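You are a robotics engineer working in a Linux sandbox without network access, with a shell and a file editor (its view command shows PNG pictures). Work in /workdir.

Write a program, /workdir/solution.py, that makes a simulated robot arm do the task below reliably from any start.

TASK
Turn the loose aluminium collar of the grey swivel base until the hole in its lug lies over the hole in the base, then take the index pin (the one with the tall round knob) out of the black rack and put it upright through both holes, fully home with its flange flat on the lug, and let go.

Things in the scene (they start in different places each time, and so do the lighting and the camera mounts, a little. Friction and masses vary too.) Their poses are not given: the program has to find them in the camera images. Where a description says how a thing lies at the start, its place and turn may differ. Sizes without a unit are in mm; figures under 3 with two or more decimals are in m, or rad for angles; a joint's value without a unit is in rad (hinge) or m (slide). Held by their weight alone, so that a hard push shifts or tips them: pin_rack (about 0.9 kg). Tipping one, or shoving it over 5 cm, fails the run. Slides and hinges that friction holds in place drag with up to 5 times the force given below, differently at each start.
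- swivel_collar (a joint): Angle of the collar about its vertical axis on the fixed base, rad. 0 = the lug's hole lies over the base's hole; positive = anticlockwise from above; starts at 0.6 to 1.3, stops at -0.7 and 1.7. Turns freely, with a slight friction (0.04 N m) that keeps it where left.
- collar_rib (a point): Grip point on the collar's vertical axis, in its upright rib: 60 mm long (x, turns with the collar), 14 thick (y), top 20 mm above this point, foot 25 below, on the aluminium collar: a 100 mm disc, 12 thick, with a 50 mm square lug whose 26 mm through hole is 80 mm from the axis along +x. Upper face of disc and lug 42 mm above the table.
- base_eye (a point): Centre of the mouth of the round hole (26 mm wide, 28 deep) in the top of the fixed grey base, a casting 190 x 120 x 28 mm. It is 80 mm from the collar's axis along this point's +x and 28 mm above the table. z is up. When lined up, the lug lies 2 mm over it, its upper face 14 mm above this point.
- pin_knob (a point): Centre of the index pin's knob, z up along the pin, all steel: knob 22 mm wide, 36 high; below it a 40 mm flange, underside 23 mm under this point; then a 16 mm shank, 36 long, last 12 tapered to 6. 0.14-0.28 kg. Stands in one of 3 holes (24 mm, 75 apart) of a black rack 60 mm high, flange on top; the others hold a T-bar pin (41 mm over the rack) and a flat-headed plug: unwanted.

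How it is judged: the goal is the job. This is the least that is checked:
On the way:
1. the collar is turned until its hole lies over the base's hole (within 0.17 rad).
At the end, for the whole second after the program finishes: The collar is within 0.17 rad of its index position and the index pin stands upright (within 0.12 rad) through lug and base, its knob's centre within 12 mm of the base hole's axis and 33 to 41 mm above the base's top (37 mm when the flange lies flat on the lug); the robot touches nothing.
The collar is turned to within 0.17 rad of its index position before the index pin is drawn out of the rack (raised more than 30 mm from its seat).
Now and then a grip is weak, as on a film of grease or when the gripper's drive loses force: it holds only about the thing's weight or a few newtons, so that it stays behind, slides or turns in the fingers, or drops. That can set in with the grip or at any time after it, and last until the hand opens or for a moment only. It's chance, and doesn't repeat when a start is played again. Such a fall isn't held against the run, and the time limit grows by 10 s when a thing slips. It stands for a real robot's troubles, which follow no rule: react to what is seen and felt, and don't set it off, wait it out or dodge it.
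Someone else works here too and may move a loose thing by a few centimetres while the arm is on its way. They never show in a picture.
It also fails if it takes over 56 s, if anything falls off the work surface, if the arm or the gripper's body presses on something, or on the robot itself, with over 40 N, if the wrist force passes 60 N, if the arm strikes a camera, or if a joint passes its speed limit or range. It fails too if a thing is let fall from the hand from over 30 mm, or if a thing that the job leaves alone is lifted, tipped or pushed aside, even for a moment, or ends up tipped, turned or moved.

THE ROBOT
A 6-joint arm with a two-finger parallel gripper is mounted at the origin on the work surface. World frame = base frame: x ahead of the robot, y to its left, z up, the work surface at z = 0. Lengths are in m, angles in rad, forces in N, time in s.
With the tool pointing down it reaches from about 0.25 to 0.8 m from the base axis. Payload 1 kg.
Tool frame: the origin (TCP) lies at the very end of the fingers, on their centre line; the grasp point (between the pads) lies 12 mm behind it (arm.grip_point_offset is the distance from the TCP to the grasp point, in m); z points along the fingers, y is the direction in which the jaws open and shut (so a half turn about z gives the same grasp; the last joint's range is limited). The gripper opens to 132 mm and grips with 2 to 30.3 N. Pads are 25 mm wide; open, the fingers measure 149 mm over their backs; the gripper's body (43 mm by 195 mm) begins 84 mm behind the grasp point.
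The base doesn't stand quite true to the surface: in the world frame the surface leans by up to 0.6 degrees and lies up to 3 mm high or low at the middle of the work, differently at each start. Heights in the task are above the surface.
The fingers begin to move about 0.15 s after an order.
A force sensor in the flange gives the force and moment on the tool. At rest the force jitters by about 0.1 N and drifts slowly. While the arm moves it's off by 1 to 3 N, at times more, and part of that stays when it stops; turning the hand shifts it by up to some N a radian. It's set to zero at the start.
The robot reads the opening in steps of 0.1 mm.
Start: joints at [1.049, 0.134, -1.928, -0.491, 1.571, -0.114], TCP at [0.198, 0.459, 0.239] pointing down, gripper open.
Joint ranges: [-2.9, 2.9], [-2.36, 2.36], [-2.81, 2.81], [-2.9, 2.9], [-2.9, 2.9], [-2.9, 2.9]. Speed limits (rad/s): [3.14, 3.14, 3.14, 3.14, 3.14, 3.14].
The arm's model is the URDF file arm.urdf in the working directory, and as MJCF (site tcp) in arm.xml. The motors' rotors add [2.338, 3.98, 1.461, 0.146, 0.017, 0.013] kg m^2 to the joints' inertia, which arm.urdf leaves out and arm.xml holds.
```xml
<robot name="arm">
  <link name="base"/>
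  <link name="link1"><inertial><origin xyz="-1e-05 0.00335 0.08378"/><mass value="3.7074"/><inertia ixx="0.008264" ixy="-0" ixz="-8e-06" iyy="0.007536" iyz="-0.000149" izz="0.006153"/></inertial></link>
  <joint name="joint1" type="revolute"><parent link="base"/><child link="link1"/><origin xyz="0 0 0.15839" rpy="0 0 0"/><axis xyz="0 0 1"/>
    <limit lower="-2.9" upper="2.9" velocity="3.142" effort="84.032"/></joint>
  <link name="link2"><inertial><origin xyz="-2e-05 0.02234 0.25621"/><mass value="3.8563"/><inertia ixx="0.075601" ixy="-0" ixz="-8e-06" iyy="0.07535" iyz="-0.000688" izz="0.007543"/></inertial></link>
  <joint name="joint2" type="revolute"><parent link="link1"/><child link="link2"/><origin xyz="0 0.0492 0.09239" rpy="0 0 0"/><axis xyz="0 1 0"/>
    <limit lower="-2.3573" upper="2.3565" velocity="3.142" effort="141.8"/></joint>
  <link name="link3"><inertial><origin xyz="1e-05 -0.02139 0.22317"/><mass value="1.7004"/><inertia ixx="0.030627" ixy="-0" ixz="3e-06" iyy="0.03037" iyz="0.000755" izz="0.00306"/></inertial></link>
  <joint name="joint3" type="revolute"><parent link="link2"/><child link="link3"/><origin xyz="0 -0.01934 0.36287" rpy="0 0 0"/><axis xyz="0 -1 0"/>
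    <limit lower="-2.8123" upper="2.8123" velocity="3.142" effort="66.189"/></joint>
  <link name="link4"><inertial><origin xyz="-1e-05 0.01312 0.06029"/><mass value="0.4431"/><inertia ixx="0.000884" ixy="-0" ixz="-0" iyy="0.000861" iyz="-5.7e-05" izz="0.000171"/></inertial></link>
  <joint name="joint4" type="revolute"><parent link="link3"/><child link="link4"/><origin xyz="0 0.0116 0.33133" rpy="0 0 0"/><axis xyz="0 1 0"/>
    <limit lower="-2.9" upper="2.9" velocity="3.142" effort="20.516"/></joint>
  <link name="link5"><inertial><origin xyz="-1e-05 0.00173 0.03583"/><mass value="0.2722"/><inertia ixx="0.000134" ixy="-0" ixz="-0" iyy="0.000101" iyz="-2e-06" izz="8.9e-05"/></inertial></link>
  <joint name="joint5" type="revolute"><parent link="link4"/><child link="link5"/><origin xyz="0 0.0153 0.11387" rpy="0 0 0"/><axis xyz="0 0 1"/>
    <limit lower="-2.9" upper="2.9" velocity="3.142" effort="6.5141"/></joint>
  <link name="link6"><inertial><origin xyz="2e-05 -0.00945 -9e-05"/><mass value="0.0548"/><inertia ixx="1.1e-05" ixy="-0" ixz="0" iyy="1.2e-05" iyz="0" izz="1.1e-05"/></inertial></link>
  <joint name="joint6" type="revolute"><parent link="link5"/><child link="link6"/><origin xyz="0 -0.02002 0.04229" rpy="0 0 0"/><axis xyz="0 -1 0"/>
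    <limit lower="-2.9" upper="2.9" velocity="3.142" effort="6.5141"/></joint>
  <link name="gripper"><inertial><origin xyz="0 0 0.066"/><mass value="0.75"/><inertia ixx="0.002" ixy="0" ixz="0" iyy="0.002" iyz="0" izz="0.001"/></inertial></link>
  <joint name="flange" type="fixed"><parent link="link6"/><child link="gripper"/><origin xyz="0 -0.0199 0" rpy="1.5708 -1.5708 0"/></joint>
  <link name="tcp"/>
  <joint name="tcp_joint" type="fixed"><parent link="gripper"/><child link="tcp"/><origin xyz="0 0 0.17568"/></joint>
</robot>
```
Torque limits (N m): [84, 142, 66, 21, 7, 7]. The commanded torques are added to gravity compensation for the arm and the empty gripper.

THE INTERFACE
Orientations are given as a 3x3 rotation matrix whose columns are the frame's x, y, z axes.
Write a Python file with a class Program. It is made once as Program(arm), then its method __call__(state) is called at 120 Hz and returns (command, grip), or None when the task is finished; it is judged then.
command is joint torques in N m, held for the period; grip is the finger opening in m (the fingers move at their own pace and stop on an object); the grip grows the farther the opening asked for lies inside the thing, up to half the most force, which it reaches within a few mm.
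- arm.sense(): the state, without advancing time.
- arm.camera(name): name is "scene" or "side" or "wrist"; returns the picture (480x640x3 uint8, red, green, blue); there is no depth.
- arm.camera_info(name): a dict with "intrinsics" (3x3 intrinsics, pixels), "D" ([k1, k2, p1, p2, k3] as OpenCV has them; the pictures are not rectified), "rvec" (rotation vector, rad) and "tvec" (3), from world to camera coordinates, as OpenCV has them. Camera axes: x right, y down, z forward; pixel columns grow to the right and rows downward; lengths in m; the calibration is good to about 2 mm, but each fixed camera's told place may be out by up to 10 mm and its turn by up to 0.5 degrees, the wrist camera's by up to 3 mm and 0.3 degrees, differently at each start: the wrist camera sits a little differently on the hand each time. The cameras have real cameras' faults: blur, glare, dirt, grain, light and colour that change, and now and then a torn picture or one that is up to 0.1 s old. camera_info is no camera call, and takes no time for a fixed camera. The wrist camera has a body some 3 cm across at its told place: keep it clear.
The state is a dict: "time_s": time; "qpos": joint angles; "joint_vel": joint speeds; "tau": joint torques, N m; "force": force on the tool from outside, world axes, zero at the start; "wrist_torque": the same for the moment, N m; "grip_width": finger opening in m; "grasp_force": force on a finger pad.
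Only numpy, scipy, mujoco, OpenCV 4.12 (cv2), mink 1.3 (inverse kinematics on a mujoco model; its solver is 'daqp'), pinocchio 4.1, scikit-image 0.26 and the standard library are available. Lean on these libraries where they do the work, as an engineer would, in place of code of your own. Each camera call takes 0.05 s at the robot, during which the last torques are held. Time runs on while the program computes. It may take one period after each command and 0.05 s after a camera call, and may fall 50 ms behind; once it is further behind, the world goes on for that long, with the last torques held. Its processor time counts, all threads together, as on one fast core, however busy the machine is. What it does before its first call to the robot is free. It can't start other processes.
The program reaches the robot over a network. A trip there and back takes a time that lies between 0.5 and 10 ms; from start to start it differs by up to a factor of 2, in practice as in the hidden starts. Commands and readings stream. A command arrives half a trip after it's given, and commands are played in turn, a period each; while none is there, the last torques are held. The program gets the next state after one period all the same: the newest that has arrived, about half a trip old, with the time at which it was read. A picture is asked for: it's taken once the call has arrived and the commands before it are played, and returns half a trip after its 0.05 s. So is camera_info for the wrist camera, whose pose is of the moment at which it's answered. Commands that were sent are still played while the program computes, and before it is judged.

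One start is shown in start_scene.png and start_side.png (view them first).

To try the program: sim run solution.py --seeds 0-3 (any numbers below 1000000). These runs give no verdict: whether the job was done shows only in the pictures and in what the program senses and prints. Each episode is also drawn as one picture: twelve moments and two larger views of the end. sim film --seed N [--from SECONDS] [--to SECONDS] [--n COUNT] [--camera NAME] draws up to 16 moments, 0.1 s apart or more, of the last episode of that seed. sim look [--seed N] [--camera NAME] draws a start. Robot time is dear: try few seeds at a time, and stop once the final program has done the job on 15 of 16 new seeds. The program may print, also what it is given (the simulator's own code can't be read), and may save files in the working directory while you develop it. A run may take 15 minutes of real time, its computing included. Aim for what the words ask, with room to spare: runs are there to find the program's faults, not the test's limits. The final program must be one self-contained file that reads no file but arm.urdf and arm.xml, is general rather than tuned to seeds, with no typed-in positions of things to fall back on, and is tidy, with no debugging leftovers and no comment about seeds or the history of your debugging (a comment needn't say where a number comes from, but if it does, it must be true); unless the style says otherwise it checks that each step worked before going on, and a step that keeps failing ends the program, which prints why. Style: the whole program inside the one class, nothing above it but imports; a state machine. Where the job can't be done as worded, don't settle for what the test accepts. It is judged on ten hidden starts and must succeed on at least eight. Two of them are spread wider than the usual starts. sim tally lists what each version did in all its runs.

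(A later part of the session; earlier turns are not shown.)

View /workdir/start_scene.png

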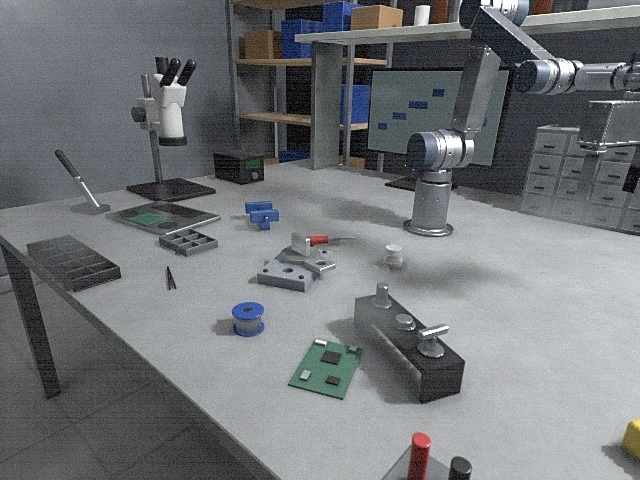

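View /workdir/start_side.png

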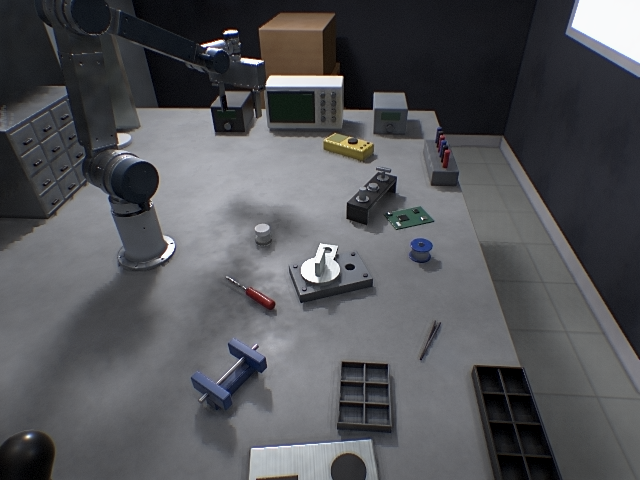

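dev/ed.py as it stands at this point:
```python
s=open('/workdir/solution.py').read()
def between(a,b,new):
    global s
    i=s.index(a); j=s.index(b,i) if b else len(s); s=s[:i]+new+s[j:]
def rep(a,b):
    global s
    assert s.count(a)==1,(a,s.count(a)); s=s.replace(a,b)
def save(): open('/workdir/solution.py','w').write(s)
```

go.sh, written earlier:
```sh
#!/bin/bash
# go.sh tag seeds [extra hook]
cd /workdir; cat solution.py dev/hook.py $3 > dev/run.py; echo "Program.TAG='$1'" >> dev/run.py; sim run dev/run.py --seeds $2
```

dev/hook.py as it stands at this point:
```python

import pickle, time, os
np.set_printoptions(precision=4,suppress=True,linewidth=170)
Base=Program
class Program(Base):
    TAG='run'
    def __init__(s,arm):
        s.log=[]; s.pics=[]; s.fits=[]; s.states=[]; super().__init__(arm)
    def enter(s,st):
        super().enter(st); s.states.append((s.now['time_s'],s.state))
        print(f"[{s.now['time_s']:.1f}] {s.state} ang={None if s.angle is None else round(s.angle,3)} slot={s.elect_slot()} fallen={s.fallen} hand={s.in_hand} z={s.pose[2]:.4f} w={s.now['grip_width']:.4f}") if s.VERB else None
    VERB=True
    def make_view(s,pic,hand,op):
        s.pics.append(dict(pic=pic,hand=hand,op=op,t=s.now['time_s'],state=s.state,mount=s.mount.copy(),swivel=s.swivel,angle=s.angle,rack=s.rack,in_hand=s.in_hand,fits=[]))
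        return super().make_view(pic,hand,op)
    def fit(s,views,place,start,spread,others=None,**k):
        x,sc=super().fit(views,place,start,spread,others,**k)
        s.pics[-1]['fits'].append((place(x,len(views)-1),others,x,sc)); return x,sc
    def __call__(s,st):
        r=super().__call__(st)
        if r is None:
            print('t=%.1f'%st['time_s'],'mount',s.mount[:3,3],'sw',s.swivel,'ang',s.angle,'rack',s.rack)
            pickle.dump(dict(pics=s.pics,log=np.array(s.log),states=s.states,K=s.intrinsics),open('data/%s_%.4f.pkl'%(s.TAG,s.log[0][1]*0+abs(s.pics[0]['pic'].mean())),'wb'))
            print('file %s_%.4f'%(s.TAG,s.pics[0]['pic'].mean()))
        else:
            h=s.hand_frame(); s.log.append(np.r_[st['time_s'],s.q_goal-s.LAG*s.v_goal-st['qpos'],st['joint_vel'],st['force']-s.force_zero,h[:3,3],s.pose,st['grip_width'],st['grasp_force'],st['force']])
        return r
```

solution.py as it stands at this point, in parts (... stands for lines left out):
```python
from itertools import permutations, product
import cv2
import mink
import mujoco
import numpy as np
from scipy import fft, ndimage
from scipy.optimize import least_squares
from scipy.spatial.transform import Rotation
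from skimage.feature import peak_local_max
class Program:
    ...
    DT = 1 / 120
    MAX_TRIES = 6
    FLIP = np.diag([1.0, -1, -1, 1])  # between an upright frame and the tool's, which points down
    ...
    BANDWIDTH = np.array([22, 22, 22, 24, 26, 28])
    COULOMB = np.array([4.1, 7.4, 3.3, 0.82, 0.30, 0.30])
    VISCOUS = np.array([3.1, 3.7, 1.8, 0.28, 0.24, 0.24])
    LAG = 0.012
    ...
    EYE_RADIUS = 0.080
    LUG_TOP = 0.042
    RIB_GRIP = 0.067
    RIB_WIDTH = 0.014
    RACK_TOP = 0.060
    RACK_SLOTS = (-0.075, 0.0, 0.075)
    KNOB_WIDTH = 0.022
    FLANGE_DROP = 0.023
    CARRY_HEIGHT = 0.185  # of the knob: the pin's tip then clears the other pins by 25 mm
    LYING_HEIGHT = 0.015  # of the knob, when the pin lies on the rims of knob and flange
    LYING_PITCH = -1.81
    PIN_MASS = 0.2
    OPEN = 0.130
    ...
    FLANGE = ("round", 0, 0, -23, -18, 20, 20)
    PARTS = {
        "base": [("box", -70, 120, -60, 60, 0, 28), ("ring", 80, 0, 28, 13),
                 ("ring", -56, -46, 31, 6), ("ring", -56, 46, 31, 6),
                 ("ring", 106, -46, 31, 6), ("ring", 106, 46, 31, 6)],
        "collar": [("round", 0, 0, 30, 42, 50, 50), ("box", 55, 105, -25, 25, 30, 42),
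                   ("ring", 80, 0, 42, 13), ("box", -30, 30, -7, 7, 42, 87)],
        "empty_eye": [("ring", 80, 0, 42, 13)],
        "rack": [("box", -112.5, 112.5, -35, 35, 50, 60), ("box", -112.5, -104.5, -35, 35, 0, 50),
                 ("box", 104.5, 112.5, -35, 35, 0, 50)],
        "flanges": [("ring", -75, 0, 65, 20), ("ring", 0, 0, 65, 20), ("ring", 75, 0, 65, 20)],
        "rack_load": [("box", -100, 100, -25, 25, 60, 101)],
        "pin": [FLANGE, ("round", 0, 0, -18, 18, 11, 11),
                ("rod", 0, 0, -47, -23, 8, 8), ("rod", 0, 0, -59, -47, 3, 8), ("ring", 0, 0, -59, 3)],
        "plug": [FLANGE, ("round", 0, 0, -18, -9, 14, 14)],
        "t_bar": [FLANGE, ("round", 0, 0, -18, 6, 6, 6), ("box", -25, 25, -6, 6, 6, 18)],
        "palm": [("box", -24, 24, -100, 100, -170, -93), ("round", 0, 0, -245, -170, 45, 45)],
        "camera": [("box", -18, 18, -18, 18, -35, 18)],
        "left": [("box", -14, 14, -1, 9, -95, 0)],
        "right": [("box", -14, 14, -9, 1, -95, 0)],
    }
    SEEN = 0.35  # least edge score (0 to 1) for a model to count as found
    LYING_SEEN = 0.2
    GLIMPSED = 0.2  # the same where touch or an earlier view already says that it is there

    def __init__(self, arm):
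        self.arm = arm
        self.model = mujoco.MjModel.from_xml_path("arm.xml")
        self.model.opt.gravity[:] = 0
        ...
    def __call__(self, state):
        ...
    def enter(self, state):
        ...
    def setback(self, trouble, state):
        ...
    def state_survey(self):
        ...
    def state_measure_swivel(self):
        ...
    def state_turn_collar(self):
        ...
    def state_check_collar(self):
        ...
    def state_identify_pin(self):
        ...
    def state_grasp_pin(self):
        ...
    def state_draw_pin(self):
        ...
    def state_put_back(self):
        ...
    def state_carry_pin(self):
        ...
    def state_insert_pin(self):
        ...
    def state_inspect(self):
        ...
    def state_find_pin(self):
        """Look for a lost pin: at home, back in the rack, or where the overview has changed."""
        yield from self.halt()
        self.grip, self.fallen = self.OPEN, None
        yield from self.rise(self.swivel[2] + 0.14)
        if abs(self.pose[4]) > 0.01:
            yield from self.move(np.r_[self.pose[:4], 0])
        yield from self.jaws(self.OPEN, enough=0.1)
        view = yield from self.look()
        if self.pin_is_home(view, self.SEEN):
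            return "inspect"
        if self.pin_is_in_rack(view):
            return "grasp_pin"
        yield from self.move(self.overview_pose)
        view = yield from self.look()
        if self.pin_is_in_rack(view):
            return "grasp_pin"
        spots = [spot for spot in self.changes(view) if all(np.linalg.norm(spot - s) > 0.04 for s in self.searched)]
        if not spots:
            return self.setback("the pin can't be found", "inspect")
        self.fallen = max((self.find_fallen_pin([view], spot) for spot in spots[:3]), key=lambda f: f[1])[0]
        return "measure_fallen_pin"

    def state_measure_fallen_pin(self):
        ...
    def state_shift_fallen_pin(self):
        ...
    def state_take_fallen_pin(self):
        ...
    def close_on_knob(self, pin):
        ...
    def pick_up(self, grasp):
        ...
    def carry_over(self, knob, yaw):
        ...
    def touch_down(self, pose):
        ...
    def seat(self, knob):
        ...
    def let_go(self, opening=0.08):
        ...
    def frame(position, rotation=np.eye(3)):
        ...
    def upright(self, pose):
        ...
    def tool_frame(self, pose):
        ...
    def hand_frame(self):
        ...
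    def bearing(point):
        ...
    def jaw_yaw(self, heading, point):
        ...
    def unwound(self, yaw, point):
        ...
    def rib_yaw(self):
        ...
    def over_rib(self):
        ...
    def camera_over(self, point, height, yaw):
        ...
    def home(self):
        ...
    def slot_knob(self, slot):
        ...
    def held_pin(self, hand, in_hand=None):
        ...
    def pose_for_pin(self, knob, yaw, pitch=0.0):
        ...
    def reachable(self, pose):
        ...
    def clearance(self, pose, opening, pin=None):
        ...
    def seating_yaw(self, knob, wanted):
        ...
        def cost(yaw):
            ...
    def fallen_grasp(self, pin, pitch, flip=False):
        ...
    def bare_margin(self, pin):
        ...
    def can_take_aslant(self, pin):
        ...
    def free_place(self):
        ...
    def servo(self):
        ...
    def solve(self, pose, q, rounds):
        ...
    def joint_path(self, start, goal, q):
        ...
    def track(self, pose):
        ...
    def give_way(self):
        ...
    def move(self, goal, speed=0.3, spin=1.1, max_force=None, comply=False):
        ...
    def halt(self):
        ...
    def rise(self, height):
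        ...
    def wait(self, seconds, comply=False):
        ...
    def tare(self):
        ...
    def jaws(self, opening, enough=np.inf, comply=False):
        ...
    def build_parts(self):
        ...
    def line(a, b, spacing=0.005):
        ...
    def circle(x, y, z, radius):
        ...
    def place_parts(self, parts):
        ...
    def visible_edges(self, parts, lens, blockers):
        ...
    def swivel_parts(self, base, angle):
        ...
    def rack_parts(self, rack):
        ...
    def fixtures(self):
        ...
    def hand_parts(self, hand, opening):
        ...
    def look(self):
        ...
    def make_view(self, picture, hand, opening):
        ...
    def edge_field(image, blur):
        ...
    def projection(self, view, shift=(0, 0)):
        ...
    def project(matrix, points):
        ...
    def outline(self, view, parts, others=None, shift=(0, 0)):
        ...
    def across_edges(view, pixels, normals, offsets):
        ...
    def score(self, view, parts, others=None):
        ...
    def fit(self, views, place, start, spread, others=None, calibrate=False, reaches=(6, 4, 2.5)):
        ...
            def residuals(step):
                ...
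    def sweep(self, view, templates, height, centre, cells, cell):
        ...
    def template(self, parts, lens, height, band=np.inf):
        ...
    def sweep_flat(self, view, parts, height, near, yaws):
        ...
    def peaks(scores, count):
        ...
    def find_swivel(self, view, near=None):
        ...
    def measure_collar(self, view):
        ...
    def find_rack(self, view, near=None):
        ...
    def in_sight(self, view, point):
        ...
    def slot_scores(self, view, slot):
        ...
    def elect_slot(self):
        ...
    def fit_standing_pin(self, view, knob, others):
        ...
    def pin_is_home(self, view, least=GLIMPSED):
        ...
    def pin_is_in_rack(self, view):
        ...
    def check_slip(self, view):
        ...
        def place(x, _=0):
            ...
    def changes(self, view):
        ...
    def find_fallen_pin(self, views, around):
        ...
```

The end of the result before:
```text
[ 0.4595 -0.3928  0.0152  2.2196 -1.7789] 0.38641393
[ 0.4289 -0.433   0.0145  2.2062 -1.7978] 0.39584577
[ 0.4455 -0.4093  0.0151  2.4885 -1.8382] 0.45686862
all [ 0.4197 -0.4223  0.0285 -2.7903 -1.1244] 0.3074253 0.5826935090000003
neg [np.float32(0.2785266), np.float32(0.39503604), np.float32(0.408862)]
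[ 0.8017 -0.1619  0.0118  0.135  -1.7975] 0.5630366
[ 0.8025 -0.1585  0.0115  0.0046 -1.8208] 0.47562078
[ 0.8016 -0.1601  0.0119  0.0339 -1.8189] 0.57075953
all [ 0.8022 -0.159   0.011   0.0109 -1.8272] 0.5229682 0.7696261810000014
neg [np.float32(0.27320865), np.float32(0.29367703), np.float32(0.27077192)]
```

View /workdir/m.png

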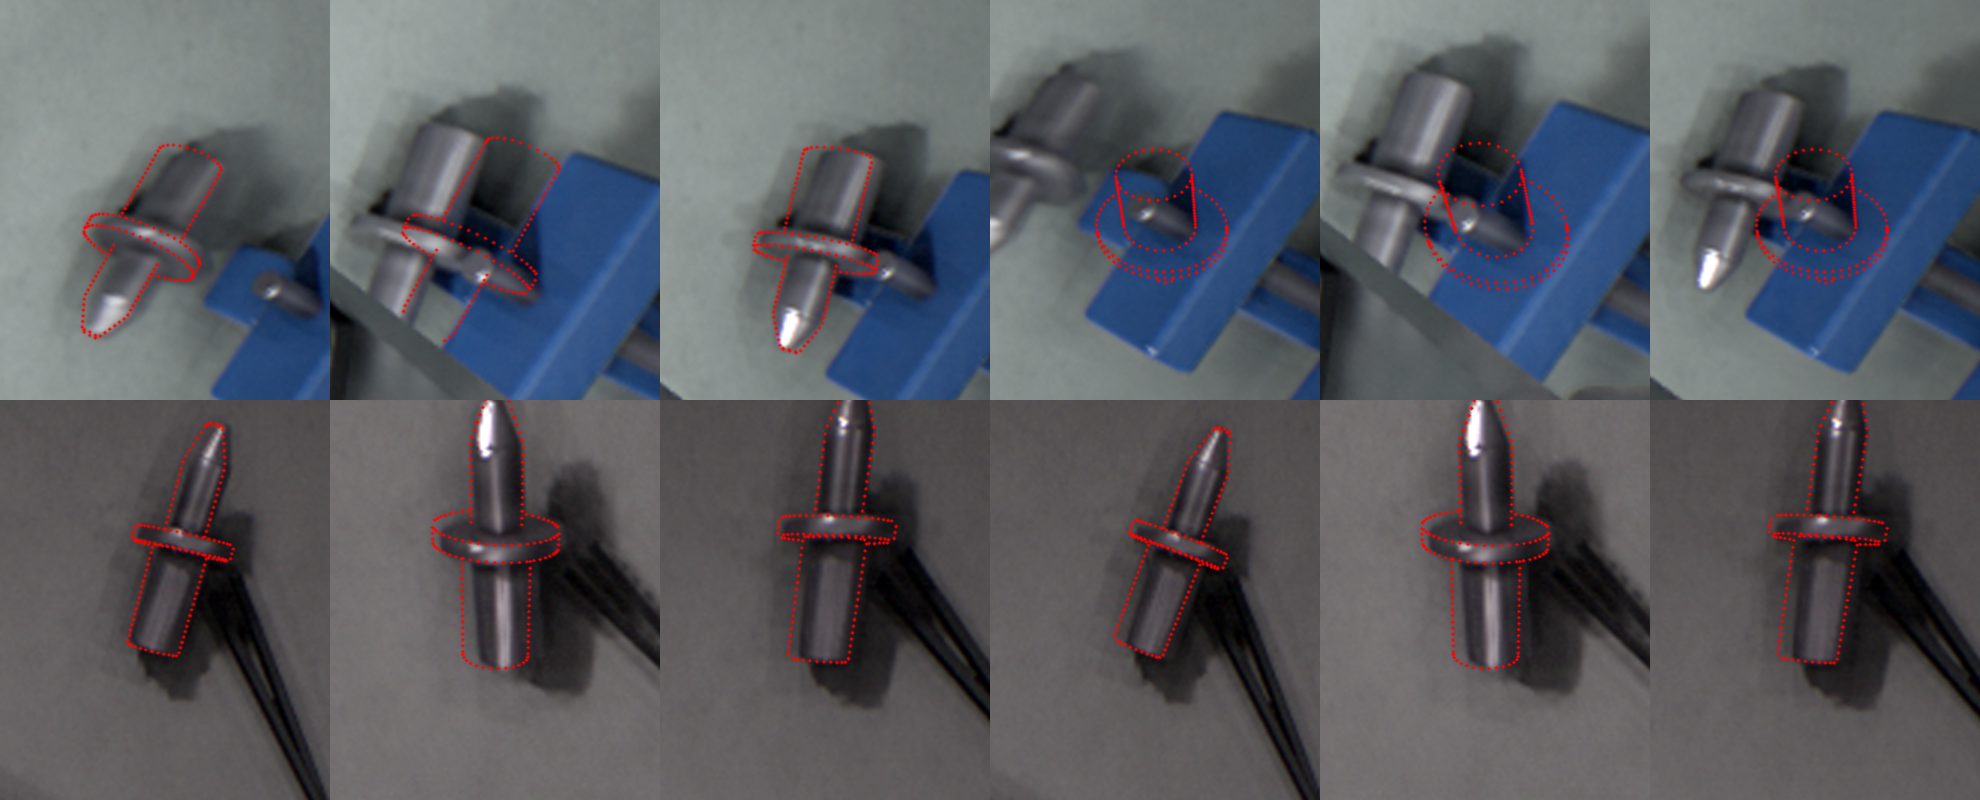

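```bash
cd /workdir; cat > dev/edit3.py <<'E'
from ed import *
rep('LYING_SEEN = 0.2','LYING_SEEN = 0.36')
rep('if all(np.linalg.norm(spot - s) > 0.04 for s in self.searched)]','if sum(np.linalg.norm(spot - s) < 0.05 for s in self.searched) < 2]')
save()
E
python3 dev/edit3.py; sed -i 's/slot={s.elect_slot()}/lead={s.elect_slot()[1]:.2f}/' dev/hook.py; dev/go.sh r3 6-8 dev/drop.py
```

```text
seed 6: ran (50.58 s, 2.88 s of it while the program computed)
  peaks (forces smoothed over 0.04 s; joint_speed as a share of its limit): {'wrist_N': 11.86, 'joint_speed': 0.65}
  printed:
    [0.0] survey ang=None lead=0.00 fallen=None hand=None z=0.2376 w=0.1318
    [2.0] measure_swivel ang=0.683 lead=0.42 fallen=None hand=None z=0.3700 w=0.1300
    [5.4] turn_collar ang=0.687 lead=0.42 fallen=None hand=None z=0.1311 w=0.1300
    [8.5] check_collar ang=0.687 lead=0.42 fallen=None hand=None z=0.0590 w=0.0140
    [9.5] survey ang=0.005 lead=0.42 fallen=None hand=None z=0.1335 w=0.1300
    [10.7] identify_pin ang=0.005 lead=0.42 fallen=None hand=None z=0.3700 w=0.1300
    [12.1] grasp_pin ang=0.005 lead=0.87 fallen=None hand=None z=0.1633 w=0.1300
    [14.6] draw_pin ang=0.005 lead=1.07 fallen=None hand=[-0.0001  0.0097  0.0002] z=0.0777 w=0.0216
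    [15.0] carry_pin ang=0.005 lead=1.07 fallen=None hand=[-0.0002  0.0098  0.0029] z=0.1027 w=0.0216
    DROP at [ 0.5262  0.088   0.1805  0.6706 -0.0013] 0.4558322718709089
    17.6 s, carry_pin: the pin slipped out of the fingers
    [17.6] find_pin ang=0.005 lead=1.07 fallen=None hand=None z=0.1805 w=0.0110
    [19.6] measure_fallen_pin ang=0.005 lead=1.28 fallen=[ 0.5303 -0.1031  0.0188  1.4495 -1.7887] hand=None z=0.3700 w=0.1300
    [23.4] shift_fallen_pin ang=0.005 lead=1.28 fallen=[ 0.5299 -0.1039  0.0205  1.4721 -1.7852] hand=None z=0.1335 w=0.1300
    [33.6] measure_fallen_pin ang=0.005 lead=1.28 fallen=[ 0.5343 -0.0267  0.0185 -1.8    -1.81  ] hand=None z=0.1335 w=0.0500
    [35.4] take_fallen_pin ang=0.005 lead=1.28 fallen=[ 0.5358 -0.0277  0.0193 -1.7989 -1.8004] hand=None z=0.1335 w=0.1300
    [39.1] carry_pin ang=0.005 lead=1.28 fallen=None hand=[-0.0014  0.0054 -0.9364] z=0.0368 w=0.0214
    [41.9] insert_pin ang=0.005 lead=1.28 fallen=None hand=[-0.0014  0.0054 -0.9364] z=0.1842 w=0.0214
    [45.0] inspect ang=0.005 lead=1.28 fallen=None hand=None z=0.1335 w=0.0800
    [49.2] done ang=0.005 lead=1.28 fallen=None hand=None z=0.1335 w=0.0800
    Done: the pin is home.
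    t=49.2 mount [ 0.0681 -0.0031 -0.1568] sw [ 0.4544 -0.1774  0.0035 -0.0986] ang 0.0052614600865378055 rack [0.5193 0.3218 0.0036 1.3252]
    file r3_111.6160
seed 7: ran (49.1 s, 2.26 s of it while the program computed)
  peaks (forces smoothed over 0.04 s; joint_speed as a share of its limit): {'wrist_N': 6.94, 'joint_speed': 0.65}
  printed:
    [0.0] survey ang=None lead=0.00 fallen=None hand=None z=0.2376 w=0.1318
    [2.0] measure_swivel ang=0.711 lead=0.26 fallen=None hand=None z=0.3700 w=0.1300
    [5.4] turn_collar ang=0.714 lead=0.26 fallen=None hand=None z=0.1281 w=0.1300
    [8.5] check_collar ang=0.714 lead=0.26 fallen=None hand=None z=0.0563 w=0.0140
    [9.6] survey ang=0.005 lead=0.26 fallen=None hand=None z=0.1308 w=0.1300
    [10.8] identify_pin ang=0.005 lead=0.26 fallen=None hand=None z=0.3700 w=0.1300
    [12.0] grasp_pin ang=0.005 lead=0.74 fallen=None hand=None z=0.1629 w=0.1300
    [14.5] draw_pin ang=0.005 lead=1.08 fallen=None hand=[-0.0003  0.0097 -0.0008] z=0.0766 w=0.0216
    [14.9] carry_pin ang=0.005 lead=1.08 fallen=None hand=[-0.0004  0.009   0.0044] z=0.1016 w=0.0216
    DROP at [ 0.5692 -0.0087  0.1803  0.605  -0.0022] 0.49226057015839486
    17.1 s, carry_pin: the pin slipped out of the fingers
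    [17.1] find_pin ang=0.005 lead=1.08 fallen=None hand=None z=0.1803 w=0.0110
    [19.2] measure_fallen_pin ang=0.005 lead=1.14 fallen=[ 0.7176 -0.0216  0.0156 -2.8395 -1.7555] hand=None z=0.3700 w=0.1300
    [22.4] shift_fallen_pin ang=0.005 lead=1.14 fallen=[ 0.7181 -0.0272  0.0172 -2.8796 -1.7834] hand=None z=0.1308 w=0.1300
    [30.1] measure_fallen_pin ang=0.005 lead=1.14 fallen=[ 0.6592  0.033   0.0167 -1.7    -1.81  ] hand=None z=0.1308 w=0.0500
    [32.0] take_fallen_pin ang=0.005 lead=1.14 fallen=[ 0.6554  0.0336  0.02   -1.6939 -1.8117] hand=None z=0.1308 w=0.1300
    [40.1] carry_pin ang=0.005 lead=1.14 fallen=None hand=[-0.0018  0.0055 -0.9409] z=0.0375 w=0.0220
    [43.1] insert_pin ang=0.005 lead=1.14 fallen=None hand=[-0.0018  0.0055 -0.9409] z=0.1830 w=0.0220
    [46.0] inspect ang=0.005 lead=1.14 fallen=None hand=None z=0.1308 w=0.0800
    [47.7] done ang=0.005 lead=1.14 fallen=None hand=None z=0.1308 w=0.0800
    Done: the pin is home.
    t=47.7 mount [ 0.0682 -0.0016 -0.1568] sw [ 0.5922 -0.1395  0.0008 -0.2172] ang 0.004925261256619304 rack [0.4818 0.2105 0.0027 1.4105]
    file r3_94.6714
seed 8: ran (52.0 s, 2.36 s of it while the program computed)
  peaks (forces smoothed over 0.04 s; joint_speed as a share of its limit): {'wrist_N': 6.88, 'joint_speed': 0.65}
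  printed:
    [0.0] survey ang=None lead=0.00 fallen=None hand=None z=0.2376 w=0.1318
    [2.0] measure_swivel ang=0.706 lead=0.43 fallen=None hand=None z=0.3700 w=0.1300
    [5.4] turn_collar ang=0.709 lead=0.43 fallen=None hand=None z=0.1271 w=0.1300
    [8.4] check_collar ang=0.709 lead=0.43 fallen=None hand=None z=0.0558 w=0.0140
    [9.5] survey ang=0.001 lead=0.43 fallen=None hand=None z=0.1303 w=0.1300
    [10.7] identify_pin ang=0.001 lead=0.43 fallen=None hand=None z=0.3700 w=0.1300
    [12.1] grasp_pin ang=0.001 lead=0.92 fallen=None hand=None z=0.1589 w=0.1300
    [14.6] draw_pin ang=0.001 lead=1.25 fallen=None hand=[-0.      0.0095  0.0001] z=0.0732 w=0.0216
    [15.0] carry_pin ang=0.001 lead=1.25 fallen=None hand=[-0.0001  0.0087  0.0048] z=0.0982 w=0.0216
    DROP at [ 0.582   0.0198  0.1772  0.826  -0.0023] 0.46607585996541157
    17.2 s, carry_pin: the pin slipped out of the fingers
    [17.2] find_pin ang=0.001 lead=1.25 fallen=None hand=None z=0.1772 w=0.0110
    [19.3] measure_fallen_pin ang=0.001 lead=1.49 fallen=[ 0.5329 -0.0798  0.0154  1.7103 -1.7826] hand=None z=0.3700 w=0.1300
    [22.6] shift_fallen_pin ang=0.001 lead=1.49 fallen=[ 0.5337 -0.0797  0.0158  1.7559 -1.8043] hand=None z=0.1303 w=0.1300
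    [31.9] measure_fallen_pin ang=0.001 lead=1.49 fallen=[ 0.4844 -0.0242  0.0126 -1.8    -1.81  ] hand=None z=0.1303 w=0.0500
    [33.9] take_fallen_pin ang=-0.022 lead=1.49 fallen=[ 0.4812 -0.0238  0.0174 -1.8127 -1.8036] hand=None z=0.1303 w=0.1300
    [41.9] carry_pin ang=-0.022 lead=1.49 fallen=None hand=[-0.0014  0.0051 -0.937 ] z=0.0349 w=0.0216
    [45.7] insert_pin ang=-0.022 lead=1.49 fallen=None hand=[-0.0014  0.0051 -0.937 ] z=0.1757 w=0.0216
    [48.8] inspect ang=-0.022 lead=1.49 fallen=None hand=None z=0.1303 w=0.0800
    [50.6] done ang=-0.022 lead=1.49 fallen=None hand=None z=0.1303 w=0.0800
    Done: the pin is home.
    t=50.6 mount [ 0.0685 -0.0017 -0.1568] sw [ 0.5207 -0.1995  0.0003  0.2259] ang -0.021789636766396375 rack [ 0.5836  0.2757 -0.0051  1.3563]
    file r3_104.9998
seed 6 drawn, picture: /workdir/pics/film_11_6.png
seed 7 drawn, picture: /workdir/pics/film_11_7.png
seed 8 drawn, picture: /workdir/pics/film_11_8.png
3 run
```

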